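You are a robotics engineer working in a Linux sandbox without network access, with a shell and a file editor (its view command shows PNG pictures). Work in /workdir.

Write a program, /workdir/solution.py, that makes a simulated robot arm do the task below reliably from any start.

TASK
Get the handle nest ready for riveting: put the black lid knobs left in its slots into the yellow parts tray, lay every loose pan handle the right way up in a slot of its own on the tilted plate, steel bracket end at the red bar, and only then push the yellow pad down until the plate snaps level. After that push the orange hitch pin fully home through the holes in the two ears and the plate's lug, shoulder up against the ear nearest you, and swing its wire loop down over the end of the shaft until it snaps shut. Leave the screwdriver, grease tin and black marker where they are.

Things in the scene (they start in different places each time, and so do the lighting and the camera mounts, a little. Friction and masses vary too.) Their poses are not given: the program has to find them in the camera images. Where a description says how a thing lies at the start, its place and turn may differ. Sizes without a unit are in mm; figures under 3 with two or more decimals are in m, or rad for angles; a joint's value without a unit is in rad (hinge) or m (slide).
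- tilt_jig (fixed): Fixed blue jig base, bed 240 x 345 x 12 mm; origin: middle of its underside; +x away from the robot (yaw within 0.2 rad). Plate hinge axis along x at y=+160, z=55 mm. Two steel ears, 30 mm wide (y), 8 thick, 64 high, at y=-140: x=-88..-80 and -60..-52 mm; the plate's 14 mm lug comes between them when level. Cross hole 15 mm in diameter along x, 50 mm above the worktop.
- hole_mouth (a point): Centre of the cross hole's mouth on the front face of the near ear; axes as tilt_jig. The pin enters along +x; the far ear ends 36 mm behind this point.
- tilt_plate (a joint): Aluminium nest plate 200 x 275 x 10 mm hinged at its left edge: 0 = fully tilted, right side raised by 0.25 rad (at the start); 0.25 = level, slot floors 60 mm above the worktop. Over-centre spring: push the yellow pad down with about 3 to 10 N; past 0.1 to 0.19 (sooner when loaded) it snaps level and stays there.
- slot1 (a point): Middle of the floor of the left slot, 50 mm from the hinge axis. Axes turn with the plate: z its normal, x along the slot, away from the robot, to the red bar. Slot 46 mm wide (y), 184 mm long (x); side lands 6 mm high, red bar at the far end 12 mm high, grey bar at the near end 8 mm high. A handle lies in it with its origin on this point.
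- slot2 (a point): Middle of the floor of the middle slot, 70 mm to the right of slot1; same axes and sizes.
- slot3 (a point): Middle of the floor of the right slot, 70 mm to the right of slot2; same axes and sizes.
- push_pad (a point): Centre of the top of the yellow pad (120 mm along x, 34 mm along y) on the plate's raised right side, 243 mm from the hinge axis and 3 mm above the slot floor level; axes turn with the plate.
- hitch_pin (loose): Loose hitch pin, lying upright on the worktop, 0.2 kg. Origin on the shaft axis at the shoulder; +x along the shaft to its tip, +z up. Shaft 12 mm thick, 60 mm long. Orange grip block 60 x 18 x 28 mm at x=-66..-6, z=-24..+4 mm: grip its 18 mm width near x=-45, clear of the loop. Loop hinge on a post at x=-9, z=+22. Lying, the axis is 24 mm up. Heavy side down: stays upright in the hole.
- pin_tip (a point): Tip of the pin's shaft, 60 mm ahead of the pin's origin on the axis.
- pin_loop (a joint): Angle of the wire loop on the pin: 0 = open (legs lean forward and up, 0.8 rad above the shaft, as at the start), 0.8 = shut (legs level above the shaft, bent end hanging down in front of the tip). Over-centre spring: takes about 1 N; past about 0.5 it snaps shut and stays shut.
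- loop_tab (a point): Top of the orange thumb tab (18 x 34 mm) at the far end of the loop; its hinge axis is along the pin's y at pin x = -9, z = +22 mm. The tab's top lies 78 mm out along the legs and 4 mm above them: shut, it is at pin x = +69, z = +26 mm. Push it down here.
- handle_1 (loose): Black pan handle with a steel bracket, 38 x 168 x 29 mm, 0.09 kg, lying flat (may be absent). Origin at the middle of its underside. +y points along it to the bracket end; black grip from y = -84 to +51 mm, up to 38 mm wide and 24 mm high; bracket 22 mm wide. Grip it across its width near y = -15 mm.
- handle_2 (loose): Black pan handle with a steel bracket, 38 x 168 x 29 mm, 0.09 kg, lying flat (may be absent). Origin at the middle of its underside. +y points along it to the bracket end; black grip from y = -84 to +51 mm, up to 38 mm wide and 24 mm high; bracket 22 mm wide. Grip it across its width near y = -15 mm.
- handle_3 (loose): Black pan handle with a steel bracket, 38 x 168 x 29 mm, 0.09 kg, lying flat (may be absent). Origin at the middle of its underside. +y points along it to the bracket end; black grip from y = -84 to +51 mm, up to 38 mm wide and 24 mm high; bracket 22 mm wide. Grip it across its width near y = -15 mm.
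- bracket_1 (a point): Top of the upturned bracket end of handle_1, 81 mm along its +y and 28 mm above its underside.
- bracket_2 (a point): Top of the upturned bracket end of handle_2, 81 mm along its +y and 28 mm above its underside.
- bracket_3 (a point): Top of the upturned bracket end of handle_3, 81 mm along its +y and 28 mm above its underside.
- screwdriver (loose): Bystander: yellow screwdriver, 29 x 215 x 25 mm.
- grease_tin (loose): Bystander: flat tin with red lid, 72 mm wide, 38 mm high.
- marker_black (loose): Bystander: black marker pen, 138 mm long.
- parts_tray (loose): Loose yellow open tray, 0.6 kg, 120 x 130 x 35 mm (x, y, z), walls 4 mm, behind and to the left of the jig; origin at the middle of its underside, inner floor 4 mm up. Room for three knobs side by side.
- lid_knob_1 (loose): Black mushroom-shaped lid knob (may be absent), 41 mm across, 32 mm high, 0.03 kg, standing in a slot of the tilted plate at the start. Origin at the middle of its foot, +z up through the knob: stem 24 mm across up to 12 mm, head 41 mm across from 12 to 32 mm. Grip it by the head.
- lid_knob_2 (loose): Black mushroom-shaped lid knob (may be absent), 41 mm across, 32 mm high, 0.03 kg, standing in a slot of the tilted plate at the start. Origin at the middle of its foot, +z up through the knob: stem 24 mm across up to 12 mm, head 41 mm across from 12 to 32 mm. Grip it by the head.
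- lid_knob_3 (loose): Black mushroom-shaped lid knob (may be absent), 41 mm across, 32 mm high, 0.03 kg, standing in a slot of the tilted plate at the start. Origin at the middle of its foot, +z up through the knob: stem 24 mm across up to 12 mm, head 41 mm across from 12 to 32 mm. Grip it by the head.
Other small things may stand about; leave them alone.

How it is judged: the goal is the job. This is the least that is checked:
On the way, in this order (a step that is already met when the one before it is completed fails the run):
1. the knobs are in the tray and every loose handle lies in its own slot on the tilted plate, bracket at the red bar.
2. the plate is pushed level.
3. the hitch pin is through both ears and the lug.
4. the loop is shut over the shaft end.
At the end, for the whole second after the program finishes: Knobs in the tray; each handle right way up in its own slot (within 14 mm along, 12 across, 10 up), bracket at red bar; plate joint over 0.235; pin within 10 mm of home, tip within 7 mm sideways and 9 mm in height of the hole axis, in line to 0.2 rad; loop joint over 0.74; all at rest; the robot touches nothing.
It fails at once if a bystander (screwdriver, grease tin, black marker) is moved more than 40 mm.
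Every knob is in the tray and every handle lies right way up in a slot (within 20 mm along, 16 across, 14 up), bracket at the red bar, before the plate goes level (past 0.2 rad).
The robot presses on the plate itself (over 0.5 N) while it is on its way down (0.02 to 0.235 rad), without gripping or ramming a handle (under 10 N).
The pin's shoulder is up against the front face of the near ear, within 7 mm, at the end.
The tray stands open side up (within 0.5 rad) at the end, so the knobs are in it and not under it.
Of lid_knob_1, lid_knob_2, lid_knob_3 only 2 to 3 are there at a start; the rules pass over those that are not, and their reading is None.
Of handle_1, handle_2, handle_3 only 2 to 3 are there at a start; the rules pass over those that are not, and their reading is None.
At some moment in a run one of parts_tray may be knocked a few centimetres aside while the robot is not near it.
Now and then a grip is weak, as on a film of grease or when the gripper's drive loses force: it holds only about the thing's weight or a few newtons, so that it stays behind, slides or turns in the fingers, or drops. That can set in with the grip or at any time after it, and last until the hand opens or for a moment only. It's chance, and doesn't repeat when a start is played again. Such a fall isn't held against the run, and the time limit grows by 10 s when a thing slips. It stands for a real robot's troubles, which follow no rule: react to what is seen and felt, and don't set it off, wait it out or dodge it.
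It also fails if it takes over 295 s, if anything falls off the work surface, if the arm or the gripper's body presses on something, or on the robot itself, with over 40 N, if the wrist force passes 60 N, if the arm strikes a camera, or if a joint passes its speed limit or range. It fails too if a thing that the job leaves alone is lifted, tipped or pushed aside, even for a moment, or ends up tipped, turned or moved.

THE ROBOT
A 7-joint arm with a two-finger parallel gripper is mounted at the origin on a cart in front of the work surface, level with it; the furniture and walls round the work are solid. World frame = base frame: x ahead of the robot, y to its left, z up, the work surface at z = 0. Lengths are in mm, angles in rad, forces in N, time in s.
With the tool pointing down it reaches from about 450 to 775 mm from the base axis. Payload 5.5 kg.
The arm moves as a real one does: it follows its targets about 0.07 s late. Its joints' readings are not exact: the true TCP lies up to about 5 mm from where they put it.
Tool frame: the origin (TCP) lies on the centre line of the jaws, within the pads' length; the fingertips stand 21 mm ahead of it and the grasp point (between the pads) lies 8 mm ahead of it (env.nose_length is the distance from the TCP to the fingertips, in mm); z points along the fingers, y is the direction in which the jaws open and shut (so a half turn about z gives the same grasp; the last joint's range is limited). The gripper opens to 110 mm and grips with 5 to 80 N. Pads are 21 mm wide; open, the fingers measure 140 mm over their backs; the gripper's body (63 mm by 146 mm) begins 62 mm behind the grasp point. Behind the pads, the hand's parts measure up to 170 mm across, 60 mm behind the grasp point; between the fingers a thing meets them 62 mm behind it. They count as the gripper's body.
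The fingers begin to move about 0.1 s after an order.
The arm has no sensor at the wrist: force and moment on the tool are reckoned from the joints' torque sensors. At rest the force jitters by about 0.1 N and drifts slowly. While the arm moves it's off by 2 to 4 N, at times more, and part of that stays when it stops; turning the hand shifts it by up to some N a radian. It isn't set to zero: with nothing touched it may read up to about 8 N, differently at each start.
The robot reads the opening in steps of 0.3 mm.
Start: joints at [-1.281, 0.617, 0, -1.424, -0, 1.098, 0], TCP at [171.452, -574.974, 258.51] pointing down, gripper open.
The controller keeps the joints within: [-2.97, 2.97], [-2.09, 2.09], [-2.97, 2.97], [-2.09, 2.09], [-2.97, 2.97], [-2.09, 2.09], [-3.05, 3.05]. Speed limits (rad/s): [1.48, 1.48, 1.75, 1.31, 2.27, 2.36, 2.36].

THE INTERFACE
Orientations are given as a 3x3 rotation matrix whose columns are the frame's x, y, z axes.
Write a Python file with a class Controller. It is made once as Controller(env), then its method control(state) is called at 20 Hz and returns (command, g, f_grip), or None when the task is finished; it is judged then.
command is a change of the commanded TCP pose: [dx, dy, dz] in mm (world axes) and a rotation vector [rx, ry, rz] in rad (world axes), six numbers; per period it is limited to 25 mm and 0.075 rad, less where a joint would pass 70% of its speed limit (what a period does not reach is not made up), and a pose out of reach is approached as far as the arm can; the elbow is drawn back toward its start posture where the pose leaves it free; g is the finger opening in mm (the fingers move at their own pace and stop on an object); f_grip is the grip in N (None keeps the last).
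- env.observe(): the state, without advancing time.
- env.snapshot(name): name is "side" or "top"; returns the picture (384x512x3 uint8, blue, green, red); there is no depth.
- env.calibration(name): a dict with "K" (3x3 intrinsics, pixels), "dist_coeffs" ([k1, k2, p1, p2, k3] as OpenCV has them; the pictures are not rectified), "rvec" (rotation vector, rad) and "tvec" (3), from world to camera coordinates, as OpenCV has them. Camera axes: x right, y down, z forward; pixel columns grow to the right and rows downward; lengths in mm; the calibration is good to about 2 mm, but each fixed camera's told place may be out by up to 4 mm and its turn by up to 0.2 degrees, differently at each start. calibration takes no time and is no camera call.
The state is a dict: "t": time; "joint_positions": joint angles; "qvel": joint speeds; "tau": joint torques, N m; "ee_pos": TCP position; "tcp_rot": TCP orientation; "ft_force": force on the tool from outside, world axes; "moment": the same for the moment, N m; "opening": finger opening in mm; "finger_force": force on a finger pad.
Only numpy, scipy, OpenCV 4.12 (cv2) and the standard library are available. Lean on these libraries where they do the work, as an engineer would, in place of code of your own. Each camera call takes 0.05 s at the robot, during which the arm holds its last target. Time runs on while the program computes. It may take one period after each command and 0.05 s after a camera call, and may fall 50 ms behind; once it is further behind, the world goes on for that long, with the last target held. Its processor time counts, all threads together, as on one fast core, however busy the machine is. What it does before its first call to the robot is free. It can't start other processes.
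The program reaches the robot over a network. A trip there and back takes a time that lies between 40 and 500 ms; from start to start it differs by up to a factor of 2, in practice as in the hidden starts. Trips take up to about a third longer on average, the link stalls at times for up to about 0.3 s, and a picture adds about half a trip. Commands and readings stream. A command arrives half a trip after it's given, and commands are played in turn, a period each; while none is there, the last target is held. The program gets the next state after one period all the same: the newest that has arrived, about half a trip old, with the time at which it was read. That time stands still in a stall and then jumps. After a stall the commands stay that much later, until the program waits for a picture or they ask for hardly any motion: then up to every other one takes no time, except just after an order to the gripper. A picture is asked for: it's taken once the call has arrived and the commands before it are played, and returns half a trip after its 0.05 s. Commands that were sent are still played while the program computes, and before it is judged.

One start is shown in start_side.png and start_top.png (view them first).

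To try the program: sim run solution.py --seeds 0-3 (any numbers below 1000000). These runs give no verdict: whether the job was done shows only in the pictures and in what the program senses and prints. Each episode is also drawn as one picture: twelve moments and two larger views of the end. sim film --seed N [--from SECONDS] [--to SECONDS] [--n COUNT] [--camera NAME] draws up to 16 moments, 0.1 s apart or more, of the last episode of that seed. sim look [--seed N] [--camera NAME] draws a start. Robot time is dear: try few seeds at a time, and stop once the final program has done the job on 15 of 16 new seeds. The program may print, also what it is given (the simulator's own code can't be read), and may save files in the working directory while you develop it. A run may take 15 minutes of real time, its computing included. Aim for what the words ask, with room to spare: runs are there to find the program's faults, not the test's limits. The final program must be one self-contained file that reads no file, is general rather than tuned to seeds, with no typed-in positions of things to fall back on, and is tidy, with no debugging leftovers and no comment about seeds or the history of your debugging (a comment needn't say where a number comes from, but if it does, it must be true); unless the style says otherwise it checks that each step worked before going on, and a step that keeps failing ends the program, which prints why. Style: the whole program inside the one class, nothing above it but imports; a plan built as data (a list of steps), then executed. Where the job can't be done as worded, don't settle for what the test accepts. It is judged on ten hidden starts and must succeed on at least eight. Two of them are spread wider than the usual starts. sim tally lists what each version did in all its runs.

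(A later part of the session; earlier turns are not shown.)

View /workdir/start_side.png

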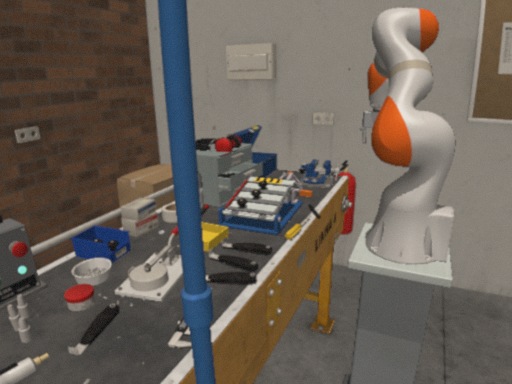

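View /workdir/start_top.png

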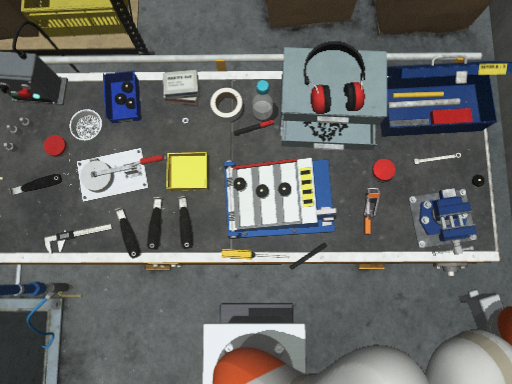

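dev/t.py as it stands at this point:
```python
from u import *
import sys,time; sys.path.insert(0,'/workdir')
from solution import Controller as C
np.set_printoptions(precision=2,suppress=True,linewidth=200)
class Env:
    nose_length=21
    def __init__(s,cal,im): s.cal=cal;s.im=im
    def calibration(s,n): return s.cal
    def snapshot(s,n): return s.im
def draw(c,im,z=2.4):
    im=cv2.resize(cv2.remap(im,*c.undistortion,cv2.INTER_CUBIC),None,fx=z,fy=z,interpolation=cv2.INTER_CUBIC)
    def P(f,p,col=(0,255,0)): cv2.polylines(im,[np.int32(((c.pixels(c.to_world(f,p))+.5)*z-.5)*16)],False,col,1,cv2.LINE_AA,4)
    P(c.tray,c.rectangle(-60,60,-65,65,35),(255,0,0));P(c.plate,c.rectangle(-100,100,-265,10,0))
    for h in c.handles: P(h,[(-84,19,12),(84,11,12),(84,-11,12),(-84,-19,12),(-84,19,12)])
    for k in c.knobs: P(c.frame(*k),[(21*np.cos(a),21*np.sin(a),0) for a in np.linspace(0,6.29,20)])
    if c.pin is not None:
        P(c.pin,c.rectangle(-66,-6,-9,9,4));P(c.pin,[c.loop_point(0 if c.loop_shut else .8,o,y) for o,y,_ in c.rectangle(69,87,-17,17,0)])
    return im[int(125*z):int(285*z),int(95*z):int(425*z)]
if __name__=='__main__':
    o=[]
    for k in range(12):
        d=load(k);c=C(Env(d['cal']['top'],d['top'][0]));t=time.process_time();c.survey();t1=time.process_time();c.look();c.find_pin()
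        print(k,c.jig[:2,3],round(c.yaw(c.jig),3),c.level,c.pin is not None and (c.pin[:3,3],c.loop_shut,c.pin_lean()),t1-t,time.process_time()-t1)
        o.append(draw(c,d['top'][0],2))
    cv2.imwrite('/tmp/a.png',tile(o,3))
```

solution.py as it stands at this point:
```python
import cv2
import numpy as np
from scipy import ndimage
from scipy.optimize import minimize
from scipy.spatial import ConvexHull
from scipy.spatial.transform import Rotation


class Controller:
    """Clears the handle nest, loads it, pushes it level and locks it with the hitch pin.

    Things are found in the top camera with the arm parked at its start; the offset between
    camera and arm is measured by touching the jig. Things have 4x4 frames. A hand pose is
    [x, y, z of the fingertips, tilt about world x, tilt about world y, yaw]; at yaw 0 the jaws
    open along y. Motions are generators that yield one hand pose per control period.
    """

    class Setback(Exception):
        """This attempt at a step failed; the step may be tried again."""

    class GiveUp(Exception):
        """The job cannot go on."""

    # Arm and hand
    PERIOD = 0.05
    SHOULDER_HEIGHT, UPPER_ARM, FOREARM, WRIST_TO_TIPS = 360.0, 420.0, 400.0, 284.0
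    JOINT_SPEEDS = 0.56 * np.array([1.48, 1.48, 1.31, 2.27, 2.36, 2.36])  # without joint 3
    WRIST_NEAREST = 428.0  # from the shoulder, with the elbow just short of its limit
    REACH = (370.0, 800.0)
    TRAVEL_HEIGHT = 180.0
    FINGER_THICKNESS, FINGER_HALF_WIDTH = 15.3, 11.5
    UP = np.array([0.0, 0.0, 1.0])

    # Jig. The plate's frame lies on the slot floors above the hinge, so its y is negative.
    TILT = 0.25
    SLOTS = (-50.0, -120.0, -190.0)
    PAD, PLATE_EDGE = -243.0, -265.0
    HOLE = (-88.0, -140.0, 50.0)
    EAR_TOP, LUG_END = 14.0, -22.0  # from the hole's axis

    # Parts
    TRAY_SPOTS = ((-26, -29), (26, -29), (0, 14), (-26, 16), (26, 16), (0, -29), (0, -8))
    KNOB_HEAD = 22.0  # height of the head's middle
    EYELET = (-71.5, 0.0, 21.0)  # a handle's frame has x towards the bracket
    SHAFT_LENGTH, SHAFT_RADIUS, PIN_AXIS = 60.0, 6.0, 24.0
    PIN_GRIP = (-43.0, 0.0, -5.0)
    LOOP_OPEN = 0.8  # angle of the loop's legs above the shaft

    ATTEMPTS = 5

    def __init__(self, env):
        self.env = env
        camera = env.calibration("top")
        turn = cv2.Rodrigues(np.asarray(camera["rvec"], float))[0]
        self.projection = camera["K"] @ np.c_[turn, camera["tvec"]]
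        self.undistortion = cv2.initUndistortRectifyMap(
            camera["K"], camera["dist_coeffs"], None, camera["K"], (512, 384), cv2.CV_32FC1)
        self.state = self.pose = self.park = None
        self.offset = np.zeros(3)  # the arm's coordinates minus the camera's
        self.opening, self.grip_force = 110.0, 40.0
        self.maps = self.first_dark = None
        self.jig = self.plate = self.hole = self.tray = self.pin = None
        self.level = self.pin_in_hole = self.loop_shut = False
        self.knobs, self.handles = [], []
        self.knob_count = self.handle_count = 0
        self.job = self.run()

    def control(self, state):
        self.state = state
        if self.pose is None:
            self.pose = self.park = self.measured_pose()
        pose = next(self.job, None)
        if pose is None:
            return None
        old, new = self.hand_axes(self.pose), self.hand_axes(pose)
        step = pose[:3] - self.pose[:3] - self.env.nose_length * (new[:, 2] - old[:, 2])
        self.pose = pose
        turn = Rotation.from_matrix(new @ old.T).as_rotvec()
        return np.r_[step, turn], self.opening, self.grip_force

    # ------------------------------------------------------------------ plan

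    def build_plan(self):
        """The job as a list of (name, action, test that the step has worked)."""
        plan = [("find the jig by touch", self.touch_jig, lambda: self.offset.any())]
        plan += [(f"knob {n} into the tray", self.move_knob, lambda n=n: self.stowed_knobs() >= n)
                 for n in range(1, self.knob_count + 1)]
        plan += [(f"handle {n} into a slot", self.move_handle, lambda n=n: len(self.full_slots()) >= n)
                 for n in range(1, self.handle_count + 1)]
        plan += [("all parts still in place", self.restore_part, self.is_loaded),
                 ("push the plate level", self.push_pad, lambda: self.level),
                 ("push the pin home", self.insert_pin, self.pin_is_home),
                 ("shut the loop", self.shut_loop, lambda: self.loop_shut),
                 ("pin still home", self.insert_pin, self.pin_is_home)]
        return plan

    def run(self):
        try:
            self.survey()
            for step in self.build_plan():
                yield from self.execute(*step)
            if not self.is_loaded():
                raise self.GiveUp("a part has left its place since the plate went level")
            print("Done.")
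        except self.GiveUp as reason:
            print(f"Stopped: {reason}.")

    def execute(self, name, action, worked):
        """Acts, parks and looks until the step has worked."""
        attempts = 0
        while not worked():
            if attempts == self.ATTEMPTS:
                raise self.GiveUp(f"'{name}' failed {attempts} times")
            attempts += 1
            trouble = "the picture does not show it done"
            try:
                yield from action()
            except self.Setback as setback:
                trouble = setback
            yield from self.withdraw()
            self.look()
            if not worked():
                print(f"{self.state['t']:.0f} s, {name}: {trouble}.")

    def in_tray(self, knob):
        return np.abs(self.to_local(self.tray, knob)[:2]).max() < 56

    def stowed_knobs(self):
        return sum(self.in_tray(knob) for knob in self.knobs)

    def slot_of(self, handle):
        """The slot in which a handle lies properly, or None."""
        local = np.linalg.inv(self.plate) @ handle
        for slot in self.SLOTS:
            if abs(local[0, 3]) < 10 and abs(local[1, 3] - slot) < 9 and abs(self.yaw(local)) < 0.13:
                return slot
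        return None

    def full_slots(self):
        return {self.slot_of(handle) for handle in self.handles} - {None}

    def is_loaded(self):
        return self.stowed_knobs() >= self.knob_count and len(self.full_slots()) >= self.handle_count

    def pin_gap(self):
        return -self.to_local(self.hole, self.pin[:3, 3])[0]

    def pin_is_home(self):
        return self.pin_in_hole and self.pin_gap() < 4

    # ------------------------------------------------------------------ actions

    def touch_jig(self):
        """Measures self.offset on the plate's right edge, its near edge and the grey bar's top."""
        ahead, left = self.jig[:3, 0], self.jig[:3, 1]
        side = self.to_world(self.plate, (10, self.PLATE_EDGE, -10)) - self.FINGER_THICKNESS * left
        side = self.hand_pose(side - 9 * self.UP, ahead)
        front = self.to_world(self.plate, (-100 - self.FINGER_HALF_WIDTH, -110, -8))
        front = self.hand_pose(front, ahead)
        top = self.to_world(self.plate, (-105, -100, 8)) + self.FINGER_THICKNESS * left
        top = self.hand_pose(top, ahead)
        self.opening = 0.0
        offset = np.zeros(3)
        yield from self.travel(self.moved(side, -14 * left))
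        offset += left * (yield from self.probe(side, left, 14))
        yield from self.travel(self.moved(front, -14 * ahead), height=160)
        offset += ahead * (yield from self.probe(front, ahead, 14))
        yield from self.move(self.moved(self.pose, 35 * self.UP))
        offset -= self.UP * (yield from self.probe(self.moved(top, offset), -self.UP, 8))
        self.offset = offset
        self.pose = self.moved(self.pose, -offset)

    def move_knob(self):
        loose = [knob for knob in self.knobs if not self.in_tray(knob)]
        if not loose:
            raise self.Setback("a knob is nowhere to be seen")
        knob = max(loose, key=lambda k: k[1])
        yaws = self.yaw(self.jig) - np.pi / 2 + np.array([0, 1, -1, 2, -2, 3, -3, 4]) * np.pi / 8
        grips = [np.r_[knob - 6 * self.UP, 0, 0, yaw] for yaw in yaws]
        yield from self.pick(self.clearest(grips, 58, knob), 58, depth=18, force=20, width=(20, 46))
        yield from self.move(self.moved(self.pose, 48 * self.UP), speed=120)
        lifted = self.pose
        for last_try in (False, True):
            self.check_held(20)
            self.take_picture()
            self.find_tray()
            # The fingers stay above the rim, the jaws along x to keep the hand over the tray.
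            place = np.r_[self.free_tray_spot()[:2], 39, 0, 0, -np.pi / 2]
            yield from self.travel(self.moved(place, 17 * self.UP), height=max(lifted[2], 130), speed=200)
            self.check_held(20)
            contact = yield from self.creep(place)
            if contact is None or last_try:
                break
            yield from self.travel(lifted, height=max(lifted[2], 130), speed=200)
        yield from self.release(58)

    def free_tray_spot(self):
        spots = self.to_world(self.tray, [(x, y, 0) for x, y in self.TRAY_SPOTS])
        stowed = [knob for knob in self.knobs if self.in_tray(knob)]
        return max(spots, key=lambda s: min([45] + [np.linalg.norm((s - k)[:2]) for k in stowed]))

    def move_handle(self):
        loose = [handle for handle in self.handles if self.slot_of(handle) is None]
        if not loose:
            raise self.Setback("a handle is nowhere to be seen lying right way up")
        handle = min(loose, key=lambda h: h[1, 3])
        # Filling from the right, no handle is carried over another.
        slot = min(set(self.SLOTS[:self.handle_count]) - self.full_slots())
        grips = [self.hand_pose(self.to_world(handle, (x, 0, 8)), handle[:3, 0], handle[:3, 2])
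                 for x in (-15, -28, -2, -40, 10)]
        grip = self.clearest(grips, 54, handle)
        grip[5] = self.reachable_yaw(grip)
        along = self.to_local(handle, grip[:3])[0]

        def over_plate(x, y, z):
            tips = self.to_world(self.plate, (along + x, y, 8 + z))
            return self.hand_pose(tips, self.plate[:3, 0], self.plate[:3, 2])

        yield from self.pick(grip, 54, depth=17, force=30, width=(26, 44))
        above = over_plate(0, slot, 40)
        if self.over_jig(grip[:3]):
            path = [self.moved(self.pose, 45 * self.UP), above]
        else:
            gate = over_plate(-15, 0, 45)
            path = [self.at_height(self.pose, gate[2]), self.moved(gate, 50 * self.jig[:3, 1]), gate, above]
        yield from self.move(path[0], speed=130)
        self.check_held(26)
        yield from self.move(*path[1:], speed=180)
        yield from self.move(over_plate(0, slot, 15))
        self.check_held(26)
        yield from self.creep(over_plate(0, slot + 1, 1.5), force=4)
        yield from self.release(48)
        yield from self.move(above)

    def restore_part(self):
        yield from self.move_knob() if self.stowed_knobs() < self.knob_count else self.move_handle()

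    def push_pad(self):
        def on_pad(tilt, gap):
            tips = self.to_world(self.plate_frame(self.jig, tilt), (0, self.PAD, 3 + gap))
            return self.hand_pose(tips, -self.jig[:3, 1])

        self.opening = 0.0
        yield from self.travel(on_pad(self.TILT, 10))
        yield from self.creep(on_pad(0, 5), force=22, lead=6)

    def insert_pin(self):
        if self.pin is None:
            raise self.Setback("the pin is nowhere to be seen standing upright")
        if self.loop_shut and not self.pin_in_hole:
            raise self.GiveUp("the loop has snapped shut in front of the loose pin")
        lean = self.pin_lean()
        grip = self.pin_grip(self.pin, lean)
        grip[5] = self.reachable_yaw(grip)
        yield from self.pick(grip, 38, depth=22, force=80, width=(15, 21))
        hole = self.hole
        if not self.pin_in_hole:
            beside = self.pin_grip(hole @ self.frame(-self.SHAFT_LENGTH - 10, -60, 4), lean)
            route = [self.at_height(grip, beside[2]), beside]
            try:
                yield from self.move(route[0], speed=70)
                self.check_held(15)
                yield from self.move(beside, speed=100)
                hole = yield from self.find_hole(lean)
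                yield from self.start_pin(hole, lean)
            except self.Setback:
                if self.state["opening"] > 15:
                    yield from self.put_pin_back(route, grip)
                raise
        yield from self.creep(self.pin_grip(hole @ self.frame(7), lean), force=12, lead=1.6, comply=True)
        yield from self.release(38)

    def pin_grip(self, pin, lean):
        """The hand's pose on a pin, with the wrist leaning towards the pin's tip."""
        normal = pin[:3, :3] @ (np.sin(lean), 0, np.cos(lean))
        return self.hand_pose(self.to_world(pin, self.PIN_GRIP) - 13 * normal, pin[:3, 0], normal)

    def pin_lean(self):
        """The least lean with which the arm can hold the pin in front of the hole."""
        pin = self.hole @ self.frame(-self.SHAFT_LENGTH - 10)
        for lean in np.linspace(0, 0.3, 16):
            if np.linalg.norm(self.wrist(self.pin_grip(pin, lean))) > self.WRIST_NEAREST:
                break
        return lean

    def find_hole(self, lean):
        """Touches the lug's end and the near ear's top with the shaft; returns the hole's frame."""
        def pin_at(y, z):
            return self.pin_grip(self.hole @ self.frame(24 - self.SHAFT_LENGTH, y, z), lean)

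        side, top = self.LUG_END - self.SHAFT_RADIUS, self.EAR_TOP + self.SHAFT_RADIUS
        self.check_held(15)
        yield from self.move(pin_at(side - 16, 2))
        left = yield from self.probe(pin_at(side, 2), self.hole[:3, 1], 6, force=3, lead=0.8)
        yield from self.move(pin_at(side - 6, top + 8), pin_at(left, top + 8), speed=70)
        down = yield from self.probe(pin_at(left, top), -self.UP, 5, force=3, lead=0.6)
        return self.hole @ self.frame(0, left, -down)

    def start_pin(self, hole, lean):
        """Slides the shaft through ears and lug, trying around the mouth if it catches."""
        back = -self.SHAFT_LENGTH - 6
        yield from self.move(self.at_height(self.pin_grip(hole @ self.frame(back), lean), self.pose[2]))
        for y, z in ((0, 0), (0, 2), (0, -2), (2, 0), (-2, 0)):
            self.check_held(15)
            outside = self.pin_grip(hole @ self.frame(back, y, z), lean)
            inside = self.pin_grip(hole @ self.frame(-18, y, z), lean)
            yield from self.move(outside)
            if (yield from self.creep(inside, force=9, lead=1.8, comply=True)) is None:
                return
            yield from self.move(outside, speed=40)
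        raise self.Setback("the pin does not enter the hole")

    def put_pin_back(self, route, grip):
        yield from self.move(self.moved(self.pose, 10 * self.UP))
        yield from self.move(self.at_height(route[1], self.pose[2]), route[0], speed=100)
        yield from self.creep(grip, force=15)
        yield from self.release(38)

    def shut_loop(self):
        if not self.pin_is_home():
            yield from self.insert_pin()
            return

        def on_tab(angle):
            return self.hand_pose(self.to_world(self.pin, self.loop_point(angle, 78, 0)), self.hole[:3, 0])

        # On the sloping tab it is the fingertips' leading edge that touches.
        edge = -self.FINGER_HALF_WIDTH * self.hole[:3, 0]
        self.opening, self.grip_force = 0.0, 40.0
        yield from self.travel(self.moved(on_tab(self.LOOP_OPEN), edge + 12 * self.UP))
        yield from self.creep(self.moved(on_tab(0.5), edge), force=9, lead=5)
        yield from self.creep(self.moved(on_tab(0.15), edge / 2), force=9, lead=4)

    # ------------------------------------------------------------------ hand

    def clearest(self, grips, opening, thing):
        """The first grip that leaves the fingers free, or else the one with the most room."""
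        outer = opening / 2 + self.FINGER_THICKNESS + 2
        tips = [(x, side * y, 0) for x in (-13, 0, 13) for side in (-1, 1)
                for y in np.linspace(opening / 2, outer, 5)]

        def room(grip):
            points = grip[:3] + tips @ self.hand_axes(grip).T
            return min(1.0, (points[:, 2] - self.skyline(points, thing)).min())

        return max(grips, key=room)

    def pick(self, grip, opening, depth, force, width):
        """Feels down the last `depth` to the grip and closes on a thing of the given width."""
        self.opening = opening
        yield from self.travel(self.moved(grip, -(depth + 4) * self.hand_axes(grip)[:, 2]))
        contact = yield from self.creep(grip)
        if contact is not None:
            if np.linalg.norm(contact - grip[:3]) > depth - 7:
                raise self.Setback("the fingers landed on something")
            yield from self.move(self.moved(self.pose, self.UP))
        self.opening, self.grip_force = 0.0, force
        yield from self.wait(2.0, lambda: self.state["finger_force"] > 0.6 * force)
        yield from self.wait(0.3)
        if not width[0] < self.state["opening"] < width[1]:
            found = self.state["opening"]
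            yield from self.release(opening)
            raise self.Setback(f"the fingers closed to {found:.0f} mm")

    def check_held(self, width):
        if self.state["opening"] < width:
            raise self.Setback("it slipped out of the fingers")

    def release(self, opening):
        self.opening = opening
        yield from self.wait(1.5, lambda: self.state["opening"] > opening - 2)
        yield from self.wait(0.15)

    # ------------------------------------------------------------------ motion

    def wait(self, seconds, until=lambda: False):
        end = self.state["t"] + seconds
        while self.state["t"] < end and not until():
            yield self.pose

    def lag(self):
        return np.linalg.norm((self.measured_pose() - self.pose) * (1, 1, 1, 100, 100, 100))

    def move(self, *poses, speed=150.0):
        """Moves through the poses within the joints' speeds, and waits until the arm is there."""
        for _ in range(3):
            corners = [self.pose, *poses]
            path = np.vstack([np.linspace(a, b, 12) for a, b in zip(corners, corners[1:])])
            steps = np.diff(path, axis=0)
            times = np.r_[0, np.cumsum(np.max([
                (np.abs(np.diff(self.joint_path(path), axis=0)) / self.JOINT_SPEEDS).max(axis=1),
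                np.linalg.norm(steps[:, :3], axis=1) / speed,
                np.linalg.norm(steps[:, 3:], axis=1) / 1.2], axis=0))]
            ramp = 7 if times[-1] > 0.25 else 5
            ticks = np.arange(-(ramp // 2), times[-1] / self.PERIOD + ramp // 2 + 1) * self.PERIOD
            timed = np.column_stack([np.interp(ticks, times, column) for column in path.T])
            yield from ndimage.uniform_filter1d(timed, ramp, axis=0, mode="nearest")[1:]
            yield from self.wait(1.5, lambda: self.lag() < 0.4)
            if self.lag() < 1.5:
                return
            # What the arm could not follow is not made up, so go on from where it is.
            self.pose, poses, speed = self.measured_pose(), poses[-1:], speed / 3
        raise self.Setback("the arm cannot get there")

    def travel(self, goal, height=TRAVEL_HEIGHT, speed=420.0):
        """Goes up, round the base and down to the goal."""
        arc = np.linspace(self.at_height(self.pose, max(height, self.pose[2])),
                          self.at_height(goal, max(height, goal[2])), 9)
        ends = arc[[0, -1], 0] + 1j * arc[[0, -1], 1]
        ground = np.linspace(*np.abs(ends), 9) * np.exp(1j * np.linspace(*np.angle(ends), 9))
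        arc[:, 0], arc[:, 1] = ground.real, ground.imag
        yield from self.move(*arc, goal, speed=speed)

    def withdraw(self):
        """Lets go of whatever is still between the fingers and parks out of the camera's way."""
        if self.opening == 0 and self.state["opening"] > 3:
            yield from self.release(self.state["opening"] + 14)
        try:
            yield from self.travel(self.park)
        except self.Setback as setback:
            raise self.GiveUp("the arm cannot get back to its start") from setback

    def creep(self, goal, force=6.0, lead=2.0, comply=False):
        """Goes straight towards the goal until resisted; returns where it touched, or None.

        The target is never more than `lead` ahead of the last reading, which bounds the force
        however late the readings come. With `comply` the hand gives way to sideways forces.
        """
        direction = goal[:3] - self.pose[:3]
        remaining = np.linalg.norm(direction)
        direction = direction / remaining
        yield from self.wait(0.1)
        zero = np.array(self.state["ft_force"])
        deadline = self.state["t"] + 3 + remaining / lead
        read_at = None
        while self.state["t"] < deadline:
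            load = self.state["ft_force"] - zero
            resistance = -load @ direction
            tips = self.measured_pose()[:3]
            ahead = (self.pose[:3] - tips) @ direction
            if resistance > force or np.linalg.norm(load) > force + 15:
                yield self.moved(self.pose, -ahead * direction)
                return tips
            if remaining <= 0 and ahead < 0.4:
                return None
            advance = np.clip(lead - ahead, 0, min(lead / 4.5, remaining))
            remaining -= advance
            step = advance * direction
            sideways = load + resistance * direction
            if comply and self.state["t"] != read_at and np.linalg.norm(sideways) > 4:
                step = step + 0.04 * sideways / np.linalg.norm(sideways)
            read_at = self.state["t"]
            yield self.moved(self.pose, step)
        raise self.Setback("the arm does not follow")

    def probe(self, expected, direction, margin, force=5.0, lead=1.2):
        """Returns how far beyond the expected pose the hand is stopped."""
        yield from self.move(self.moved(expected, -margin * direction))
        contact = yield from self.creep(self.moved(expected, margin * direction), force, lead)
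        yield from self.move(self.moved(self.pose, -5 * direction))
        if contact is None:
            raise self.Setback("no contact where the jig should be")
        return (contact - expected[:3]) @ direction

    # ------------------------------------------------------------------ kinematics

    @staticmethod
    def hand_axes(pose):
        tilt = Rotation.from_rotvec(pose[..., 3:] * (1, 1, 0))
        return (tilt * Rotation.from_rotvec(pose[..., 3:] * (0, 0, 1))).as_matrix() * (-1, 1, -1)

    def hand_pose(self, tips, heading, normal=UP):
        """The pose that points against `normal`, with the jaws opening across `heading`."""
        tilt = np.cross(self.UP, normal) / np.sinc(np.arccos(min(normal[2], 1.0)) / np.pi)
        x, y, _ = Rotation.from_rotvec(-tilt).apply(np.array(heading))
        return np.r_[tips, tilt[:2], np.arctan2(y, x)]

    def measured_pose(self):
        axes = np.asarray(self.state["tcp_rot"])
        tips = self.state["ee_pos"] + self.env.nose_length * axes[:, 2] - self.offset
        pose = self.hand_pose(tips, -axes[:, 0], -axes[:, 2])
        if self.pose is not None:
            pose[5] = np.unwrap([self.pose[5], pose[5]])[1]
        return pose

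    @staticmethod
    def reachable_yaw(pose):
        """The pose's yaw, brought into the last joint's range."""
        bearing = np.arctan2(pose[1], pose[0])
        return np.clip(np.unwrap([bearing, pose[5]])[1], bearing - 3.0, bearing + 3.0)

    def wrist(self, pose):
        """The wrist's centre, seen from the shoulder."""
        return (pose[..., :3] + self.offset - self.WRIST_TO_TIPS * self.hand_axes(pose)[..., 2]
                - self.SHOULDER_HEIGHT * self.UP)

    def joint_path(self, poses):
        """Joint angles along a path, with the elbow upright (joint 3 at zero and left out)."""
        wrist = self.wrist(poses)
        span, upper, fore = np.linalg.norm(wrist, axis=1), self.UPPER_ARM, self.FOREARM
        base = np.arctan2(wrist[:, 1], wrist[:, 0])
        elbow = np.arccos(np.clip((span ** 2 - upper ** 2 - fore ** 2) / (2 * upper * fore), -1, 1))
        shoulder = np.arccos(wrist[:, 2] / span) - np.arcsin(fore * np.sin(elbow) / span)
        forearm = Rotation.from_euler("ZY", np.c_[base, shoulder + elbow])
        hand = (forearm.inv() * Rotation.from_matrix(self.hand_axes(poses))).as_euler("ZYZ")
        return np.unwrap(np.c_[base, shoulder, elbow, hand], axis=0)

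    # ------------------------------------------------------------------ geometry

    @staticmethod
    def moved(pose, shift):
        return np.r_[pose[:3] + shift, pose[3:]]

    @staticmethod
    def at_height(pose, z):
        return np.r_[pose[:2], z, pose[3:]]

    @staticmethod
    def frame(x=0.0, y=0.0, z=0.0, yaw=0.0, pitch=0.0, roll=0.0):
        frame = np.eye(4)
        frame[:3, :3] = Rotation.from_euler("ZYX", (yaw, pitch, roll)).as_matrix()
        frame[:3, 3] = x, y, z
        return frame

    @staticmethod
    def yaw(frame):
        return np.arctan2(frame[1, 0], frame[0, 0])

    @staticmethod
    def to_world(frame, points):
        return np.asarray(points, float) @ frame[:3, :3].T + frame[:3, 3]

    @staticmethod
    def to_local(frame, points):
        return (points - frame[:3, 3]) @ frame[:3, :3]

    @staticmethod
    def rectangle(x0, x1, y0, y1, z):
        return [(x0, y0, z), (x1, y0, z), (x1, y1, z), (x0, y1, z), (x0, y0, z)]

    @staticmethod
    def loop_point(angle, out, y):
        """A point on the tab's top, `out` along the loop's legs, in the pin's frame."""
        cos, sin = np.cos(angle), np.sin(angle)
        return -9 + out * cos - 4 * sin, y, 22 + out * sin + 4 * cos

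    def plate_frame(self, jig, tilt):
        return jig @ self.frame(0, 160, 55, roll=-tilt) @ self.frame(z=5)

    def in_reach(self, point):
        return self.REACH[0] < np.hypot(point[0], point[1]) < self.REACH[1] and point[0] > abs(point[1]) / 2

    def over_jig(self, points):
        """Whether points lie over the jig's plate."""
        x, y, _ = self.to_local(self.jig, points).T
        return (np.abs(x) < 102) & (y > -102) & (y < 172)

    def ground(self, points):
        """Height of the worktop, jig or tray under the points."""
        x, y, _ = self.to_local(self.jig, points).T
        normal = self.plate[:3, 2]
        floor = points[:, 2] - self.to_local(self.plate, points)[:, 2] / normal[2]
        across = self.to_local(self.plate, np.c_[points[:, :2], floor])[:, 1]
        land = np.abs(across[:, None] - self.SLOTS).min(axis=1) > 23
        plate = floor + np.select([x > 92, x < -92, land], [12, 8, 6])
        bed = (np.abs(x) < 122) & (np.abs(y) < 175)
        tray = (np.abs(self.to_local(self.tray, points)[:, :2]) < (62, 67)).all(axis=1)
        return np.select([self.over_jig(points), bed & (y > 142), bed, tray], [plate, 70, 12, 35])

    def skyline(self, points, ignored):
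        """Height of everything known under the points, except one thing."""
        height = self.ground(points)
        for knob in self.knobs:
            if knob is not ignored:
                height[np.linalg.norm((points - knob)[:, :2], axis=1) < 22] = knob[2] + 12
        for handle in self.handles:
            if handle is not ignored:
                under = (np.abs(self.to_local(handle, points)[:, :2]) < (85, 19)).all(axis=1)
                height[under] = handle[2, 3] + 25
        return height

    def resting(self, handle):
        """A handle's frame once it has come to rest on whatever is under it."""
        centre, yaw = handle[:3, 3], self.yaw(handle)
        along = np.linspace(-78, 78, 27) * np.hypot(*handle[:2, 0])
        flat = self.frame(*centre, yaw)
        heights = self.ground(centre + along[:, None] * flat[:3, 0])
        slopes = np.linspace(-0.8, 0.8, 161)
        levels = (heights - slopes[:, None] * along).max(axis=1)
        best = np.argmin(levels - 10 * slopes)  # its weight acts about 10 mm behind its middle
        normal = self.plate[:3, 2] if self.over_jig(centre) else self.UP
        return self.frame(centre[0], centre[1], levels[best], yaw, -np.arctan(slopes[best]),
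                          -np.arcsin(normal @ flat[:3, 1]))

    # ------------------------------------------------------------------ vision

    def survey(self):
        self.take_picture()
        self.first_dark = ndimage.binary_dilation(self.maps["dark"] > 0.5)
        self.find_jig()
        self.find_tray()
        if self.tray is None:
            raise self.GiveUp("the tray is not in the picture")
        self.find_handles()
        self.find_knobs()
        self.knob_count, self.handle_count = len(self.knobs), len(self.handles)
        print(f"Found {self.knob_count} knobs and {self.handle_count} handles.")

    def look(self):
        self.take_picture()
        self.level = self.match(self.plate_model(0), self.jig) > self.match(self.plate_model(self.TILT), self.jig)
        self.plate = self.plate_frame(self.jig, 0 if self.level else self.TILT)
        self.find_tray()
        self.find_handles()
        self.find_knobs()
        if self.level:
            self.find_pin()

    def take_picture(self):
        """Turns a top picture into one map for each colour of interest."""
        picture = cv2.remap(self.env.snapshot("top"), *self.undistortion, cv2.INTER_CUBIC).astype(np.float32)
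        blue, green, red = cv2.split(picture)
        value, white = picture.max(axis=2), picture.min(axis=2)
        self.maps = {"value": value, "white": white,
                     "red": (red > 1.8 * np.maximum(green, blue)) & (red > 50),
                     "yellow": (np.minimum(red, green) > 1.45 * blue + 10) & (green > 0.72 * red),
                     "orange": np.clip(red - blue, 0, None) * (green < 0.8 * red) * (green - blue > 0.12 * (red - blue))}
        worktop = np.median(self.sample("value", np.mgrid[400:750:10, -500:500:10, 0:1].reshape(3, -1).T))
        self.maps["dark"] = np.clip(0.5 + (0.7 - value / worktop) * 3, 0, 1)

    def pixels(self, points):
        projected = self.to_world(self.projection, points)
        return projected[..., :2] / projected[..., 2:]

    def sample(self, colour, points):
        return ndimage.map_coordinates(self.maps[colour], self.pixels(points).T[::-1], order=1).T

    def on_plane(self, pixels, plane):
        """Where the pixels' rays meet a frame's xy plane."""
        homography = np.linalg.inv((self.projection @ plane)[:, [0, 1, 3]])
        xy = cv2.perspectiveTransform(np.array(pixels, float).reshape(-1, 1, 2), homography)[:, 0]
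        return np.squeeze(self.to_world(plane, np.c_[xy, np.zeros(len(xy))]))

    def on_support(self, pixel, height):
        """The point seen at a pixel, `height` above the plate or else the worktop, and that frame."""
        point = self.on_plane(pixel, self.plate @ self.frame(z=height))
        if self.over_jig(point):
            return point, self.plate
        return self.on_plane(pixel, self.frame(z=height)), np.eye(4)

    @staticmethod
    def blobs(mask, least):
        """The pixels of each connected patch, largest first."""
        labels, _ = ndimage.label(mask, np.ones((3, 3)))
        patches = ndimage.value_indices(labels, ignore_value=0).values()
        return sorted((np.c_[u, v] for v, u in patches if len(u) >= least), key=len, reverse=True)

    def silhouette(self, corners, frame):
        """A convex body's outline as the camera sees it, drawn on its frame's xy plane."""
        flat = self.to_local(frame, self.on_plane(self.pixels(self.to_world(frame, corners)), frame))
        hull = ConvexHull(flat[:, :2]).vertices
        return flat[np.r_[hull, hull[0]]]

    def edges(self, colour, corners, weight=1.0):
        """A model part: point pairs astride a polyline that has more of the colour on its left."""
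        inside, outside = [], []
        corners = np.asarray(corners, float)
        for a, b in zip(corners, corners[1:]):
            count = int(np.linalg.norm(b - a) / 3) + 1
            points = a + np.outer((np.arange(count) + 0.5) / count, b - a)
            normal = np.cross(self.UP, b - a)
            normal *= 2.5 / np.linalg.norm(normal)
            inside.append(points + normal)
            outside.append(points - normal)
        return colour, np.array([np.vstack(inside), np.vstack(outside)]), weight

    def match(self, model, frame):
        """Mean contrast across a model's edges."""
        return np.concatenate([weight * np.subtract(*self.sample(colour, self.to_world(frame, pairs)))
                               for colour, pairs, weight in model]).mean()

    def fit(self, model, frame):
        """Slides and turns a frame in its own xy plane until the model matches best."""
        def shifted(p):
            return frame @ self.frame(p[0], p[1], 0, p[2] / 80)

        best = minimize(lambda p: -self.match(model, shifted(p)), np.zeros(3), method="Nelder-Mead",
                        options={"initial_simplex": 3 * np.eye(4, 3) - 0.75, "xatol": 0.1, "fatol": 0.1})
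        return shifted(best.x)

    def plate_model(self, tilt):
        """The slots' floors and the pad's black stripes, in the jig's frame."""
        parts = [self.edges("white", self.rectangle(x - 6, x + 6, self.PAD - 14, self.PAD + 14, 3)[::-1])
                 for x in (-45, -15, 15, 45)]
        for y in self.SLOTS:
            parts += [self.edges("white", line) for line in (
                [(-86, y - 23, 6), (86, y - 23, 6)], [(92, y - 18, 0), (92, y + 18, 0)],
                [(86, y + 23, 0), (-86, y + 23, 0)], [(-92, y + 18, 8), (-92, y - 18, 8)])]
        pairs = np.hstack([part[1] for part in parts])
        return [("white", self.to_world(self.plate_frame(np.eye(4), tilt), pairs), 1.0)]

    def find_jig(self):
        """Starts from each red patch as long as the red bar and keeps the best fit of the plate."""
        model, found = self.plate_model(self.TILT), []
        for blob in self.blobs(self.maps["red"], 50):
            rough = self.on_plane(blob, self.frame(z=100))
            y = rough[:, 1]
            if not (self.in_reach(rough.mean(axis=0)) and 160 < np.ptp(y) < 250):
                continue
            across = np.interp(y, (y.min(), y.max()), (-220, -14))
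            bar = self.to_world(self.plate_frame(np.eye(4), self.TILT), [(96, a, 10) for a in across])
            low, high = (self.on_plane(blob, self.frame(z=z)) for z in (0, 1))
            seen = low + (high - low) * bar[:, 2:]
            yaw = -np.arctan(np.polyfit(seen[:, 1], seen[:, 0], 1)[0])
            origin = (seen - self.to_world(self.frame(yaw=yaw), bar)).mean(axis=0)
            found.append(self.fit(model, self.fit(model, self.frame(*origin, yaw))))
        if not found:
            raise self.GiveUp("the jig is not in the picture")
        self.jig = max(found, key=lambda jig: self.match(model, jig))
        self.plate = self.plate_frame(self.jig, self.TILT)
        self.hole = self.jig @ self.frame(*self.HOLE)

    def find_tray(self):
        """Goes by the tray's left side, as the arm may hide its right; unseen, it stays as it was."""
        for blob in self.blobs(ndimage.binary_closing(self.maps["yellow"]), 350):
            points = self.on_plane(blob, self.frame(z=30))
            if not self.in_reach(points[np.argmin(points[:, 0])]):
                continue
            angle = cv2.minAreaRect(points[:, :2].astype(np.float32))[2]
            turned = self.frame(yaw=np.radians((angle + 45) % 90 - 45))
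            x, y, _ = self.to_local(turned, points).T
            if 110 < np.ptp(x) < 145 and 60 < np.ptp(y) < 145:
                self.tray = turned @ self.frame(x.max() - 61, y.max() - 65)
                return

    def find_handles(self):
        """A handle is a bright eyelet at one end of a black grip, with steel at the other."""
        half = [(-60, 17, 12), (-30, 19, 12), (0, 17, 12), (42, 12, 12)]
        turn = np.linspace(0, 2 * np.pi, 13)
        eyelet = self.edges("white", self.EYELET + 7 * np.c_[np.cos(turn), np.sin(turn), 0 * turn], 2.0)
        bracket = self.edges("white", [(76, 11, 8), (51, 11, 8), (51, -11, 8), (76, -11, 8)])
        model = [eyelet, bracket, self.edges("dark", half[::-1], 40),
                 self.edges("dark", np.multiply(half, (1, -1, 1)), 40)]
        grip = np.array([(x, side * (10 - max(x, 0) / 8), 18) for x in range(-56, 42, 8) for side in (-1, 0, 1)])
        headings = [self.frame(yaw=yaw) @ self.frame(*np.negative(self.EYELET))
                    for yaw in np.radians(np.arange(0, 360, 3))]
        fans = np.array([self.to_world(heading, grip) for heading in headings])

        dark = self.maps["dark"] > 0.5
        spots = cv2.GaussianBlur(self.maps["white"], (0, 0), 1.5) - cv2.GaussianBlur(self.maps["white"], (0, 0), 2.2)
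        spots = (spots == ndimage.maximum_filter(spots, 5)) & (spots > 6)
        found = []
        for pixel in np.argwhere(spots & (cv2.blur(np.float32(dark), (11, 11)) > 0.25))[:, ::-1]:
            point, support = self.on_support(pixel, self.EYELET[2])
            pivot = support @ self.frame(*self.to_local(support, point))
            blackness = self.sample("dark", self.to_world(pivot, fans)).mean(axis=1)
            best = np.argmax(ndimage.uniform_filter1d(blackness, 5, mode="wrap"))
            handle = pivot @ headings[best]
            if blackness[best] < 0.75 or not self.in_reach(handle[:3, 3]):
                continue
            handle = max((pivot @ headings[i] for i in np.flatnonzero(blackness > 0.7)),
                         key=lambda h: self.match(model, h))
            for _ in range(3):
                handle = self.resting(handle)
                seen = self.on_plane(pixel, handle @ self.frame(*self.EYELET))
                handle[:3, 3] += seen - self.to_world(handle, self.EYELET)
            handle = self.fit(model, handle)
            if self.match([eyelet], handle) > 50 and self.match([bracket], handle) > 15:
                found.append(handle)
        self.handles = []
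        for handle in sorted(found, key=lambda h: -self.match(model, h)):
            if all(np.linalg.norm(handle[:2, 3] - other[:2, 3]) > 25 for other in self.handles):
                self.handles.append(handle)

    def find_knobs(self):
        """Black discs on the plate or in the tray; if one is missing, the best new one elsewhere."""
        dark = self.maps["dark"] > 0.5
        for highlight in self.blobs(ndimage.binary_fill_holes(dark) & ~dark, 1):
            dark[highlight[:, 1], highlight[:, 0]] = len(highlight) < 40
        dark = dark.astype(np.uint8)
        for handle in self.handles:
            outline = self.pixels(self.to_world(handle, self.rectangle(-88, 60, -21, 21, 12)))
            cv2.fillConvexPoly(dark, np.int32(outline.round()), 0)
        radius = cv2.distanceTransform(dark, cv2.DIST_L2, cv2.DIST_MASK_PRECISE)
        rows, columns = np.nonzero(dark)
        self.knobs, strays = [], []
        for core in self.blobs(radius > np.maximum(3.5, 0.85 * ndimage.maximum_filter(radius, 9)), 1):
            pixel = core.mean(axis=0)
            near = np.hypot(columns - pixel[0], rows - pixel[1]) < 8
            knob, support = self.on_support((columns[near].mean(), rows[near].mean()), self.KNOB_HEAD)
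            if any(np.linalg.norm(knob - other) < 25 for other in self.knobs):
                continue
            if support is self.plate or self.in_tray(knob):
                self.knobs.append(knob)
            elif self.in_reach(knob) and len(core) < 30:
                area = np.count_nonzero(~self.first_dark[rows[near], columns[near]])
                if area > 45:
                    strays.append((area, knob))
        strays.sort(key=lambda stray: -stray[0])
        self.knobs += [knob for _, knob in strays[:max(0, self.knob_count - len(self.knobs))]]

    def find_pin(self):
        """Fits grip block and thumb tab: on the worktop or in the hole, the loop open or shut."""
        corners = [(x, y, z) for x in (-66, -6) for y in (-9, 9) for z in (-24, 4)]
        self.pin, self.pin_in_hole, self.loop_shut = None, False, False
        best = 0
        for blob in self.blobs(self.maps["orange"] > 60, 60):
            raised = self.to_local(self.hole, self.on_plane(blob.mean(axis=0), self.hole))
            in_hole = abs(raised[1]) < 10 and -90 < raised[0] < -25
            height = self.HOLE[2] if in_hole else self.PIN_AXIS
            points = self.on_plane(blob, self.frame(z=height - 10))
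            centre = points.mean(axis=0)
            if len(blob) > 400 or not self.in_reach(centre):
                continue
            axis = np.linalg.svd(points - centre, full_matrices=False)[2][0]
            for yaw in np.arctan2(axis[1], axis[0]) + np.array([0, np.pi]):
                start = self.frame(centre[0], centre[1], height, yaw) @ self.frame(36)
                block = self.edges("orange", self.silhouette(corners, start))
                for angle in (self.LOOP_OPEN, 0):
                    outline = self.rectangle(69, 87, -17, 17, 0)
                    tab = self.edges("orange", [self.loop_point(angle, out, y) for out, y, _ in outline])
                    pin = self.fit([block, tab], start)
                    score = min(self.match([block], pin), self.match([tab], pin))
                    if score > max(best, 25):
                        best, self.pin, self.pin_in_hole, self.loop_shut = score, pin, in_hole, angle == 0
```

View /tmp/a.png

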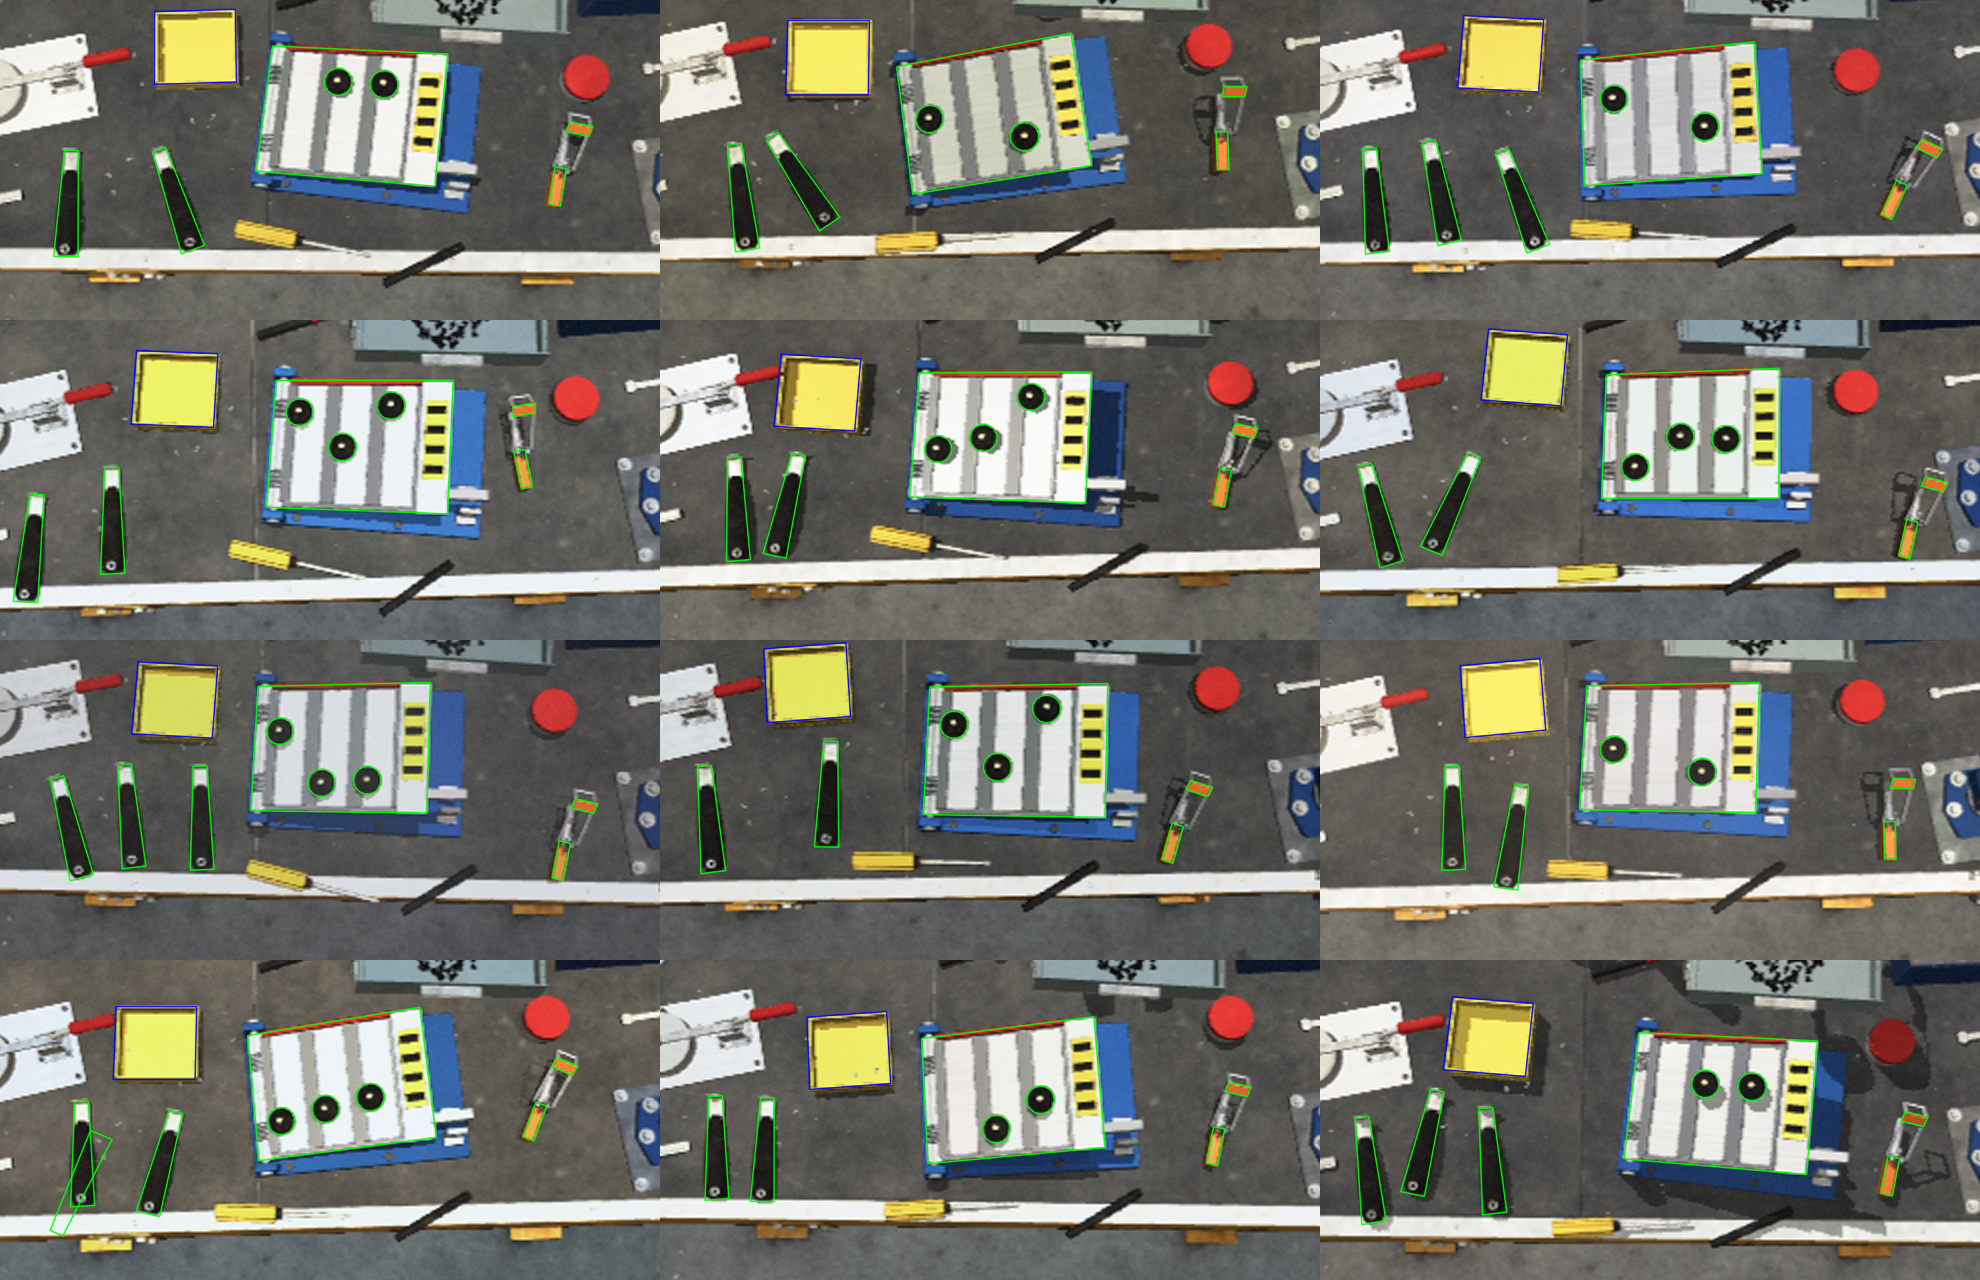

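```bash
cd /workdir; python3 - <<'E'
s=open('solution.py').read()
s=s.replace('''            if self.match([eyelet], handle) > 50 and self.match([bracket], handle) > 15:
''','''            if (self.match([eyelet], handle) > 70 and self.match([bracket], handle) > 15
                    and self.sample("dark", self.to_world(handle, grip)).mean() > 0.8):
''')
s=s.replace('''            if all(np.linalg.norm(handle[:2, 3] - other[:2, 3]) > 25 for other in self.handles):
''','''            points = self.to_world(handle, grip)
            if all(self.over_handle(other, points).mean() < 0.5 for other in self.handles):
''')
s=s.replace('''                under = (np.abs(self.to_local(handle, points)[:, :2]) < (85, 19)).all(axis=1)
                height[under] = handle[2, 3] + 25''','''                height[self.over_handle(handle, points)] = handle[2, 3] + 25''')
s=s.replace('''    def ground(self''','''    def over_handle(self, handle, points):
        return (np.abs(self.to_local(handle, points)[:, :2]) < (85, 19)).all(axis=1)

    def ground(self''')
open('solution.py','w').write(s)
E
cat > dev/wrap.py <<'E'

import pickle
np.set_printoptions(precision=2,suppress=True,linewidth=200)
Base=Controller
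class Controller(Base):
    def __init__(s,env):
        super().__init__(env); s.pics=[]; s.log=[]; s.id=int(abs(env.calibration('top')['tvec'][1])*1000)%100000
        print('id',s.id); snap=env.snapshot
        class E:
            nose_length=env.nose_length
            def snapshot(_,n):
                im=snap(n); s.pics.append((s.state['t'],im)); return im
        s.env=E()
    def dump(s): pickle.dump(dict(cal=s.cal,pics=s.pics,log=s.log),open(f'/workdir/data/run{s.id}.pkl','wb'))
    def control(s,st):
        s.log.append((st,s.pose,s.opening))
        try: r=super().control(st)
        except Exception: s.dump(); raise
        if r is None: s.dump()
        return r
    def creep(s,goal,*a,**k):
        n=len(s.log);t=s.state['t'];F=s.state['ft_force']
        r=yield from super().creep(goal,*a,**k)
        f=np.array([l[0]['ft_force']-F for l in s.log[n:]]);f=f[np.argmax(np.linalg.norm(f,axis=1))]
        if r is not None or np.linalg.norm(f)>3.5: print(f'  {t:.1f}+{s.state["t"]-t:.1f} creep',goal[:3].round(),None if r is None else r-goal[:3],'F',f)
        return r
    def probe(s,*a,**k):
        r=yield from super().probe(*a,**k); print('  probe %.2f'%r); return r
    def pick(s,*a,**k):
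        yield from super().pick(*a,**k); print(f"  {s.state['t']:.1f} grip {s.state['opening']:.1f} {s.state['finger_force']:.1f}")
    def look(s):
        super().look()
        H=[np.linalg.inv(s.plate)@h for h in s.handles]
        print(f"{s.state['t']:.1f} tray",s.tray[:2,3].round(),'K',[s.to_local(s.tray,k)[:2].round().tolist() for k in s.knobs],'H',[[round(h[0,3].item(),1),round(h[1,3].item(),1),round(s.yaw(h).item(),2)] for h in H],s.level,s.pin is not None and (s.to_local(s.hole,s.pin[:3,3]),s.loop_shut))
_i=Controller.__init__
def _n(s,env): s.cal=env.calibration('top'); _i(s,env)
Controller.__init__=_n
E
cat > dev/go.sh <<'E'
cd /workdir; cat solution.py dev/wrap.py $2 > dev/logged.py; sim run dev/logged.py --seeds $1
E
cat > dev/show.py <<'E'
from t import *
d=pickle.load(open(f'/workdir/data/run{sys.argv[1]}.pkl','rb'));e=Env(d['cal'],d['pics'][0][1]);c=C(e);c.survey();o=[]
for t,im in d['pics']:
    e.im=im;c.look();a=draw(c,im,2).copy();cv2.putText(a,'%.1f'%t,(5,20),0,.7,(0,255,255),2);o.append(a)
cv2.imwrite('/tmp/a.png',tile(o,3))
E
cd dev; python3 t.py | grep Found | tr '\n' ' '; time bash go.sh 0
```

```text
Found 2 knobs and 2 handles. Found 2 knobs and 2 handles. Found 2 knobs and 3 handles. Found 3 knobs and 2 handles. Found 3 knobs and 2 handles. Found 3 knobs and 2 handles. Found 3 knobs and 3 handles. Found 3 knobs and 2 handles. Found 2 knobs and 2 handles. Found 3 knobs and 2 handles. Found 2 knobs and 2 handles. Found 2 knobs and 3 handles. seed 0: ran (140.02 s, 0.63 s of it while the program computed)
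  peaks (forces smoothed over 0.04 s; joint_speed as a share of its limit): {'wrist_N': 19.71, 'joint_speed': 0.56}
  printed:
    id 38323
    Found 2 knobs and 2 handles.
      2.6+3.2 creep [ 572. -190.  107.] [ -1.93 -16.84   0.02] F [-0.15 -8.72 -0.59]
      probe -2.95
      8.1+2.7 creep [482. -27.  79.] [-18.59   2.13  -0.03] F [-9.29 -0.07  9.19]
      probe -4.71
      12.7+2.4 creep [473.   0.  84.] [ 0.03 -0.02  7.19] F [-2.77 -1.02 10.03]
      probe 0.81
    18.1 tray [697. 193.] K [[-82.0, -224.0], [-92.0, -291.0]] H [[-153.5, 143.9, 0.45], [-179.1, 305.7, 0.11]] False False
      26.7 grip 38.2 20.0
    37.1 tray [697. 193.] K [[-25.0, -37.0], [-92.0, -291.0]] H [[-153.5, 143.9, 0.45], [-179.1, 305.8, 0.11]] False False
      43.9 grip 38.2 20.0
    54.2 tray [711. 149.] K [[-29.0, -28.0], [27.0, -37.0]] H [[-153.5, 143.9, 0.45], [-179.1, 305.7, 0.11]] False False
      61.9 grip 35.1 30.0
    72.9 tray [711. 149.] K [[-29.0, -28.0], [27.0, -37.0]] H [[1.0, -110.4, 0.03], [-179.1, 305.7, 0.11]] False False
    73 s, handle 1 into a slot: the picture does not show it done.
      81.6 grip 34.8 29.9
    90.3 tray [711. 149.] K [[-29.0, -28.0], [27.0, -37.0]] H [[-179.1, 305.6, 0.11], [1.1, -110.4, 0.03]] False False
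    90 s, handle 1 into a slot: the picture does not show it done.
      99.6 grip 34.8 29.9
    107.7 tray [711. 149.] K [[-29.0, -28.0], [27.0, -37.0]] H [[-179.1, 305.7, 0.11], [0.1, -110.3, 0.03]] False False
    108 s, handle 1 into a slot: the picture does not show it done.
      114.8 grip 34.8 29.9
    123.0 tray [711. 149.] K [[-29.0, -28.0], [27.0, -37.0]] H [[-179.1, 305.7, 0.11], [1.0, -110.3, 0.03]] False False
    123 s, handle 1 into a slot: the picture does not show it done.
      130.1 grip 34.8 29.9
    138.2 tray [711. 149.] K [[-29.0, -28.0], [27.0, -37.0]] H [[-179.1, 305.8, 0.11], [-0.1, -110.3, 0.03]] False False
    138 s, handle 1 into a slot: the picture does not show it done.
    Stopped: 'handle 1 into a slot' failed 5 times.
seed 0 drawn, picture: /workdir/pics/film_14_0.png
1 run

real	3m46.810s
user	0m0.036s
sys	0m0.013s
```

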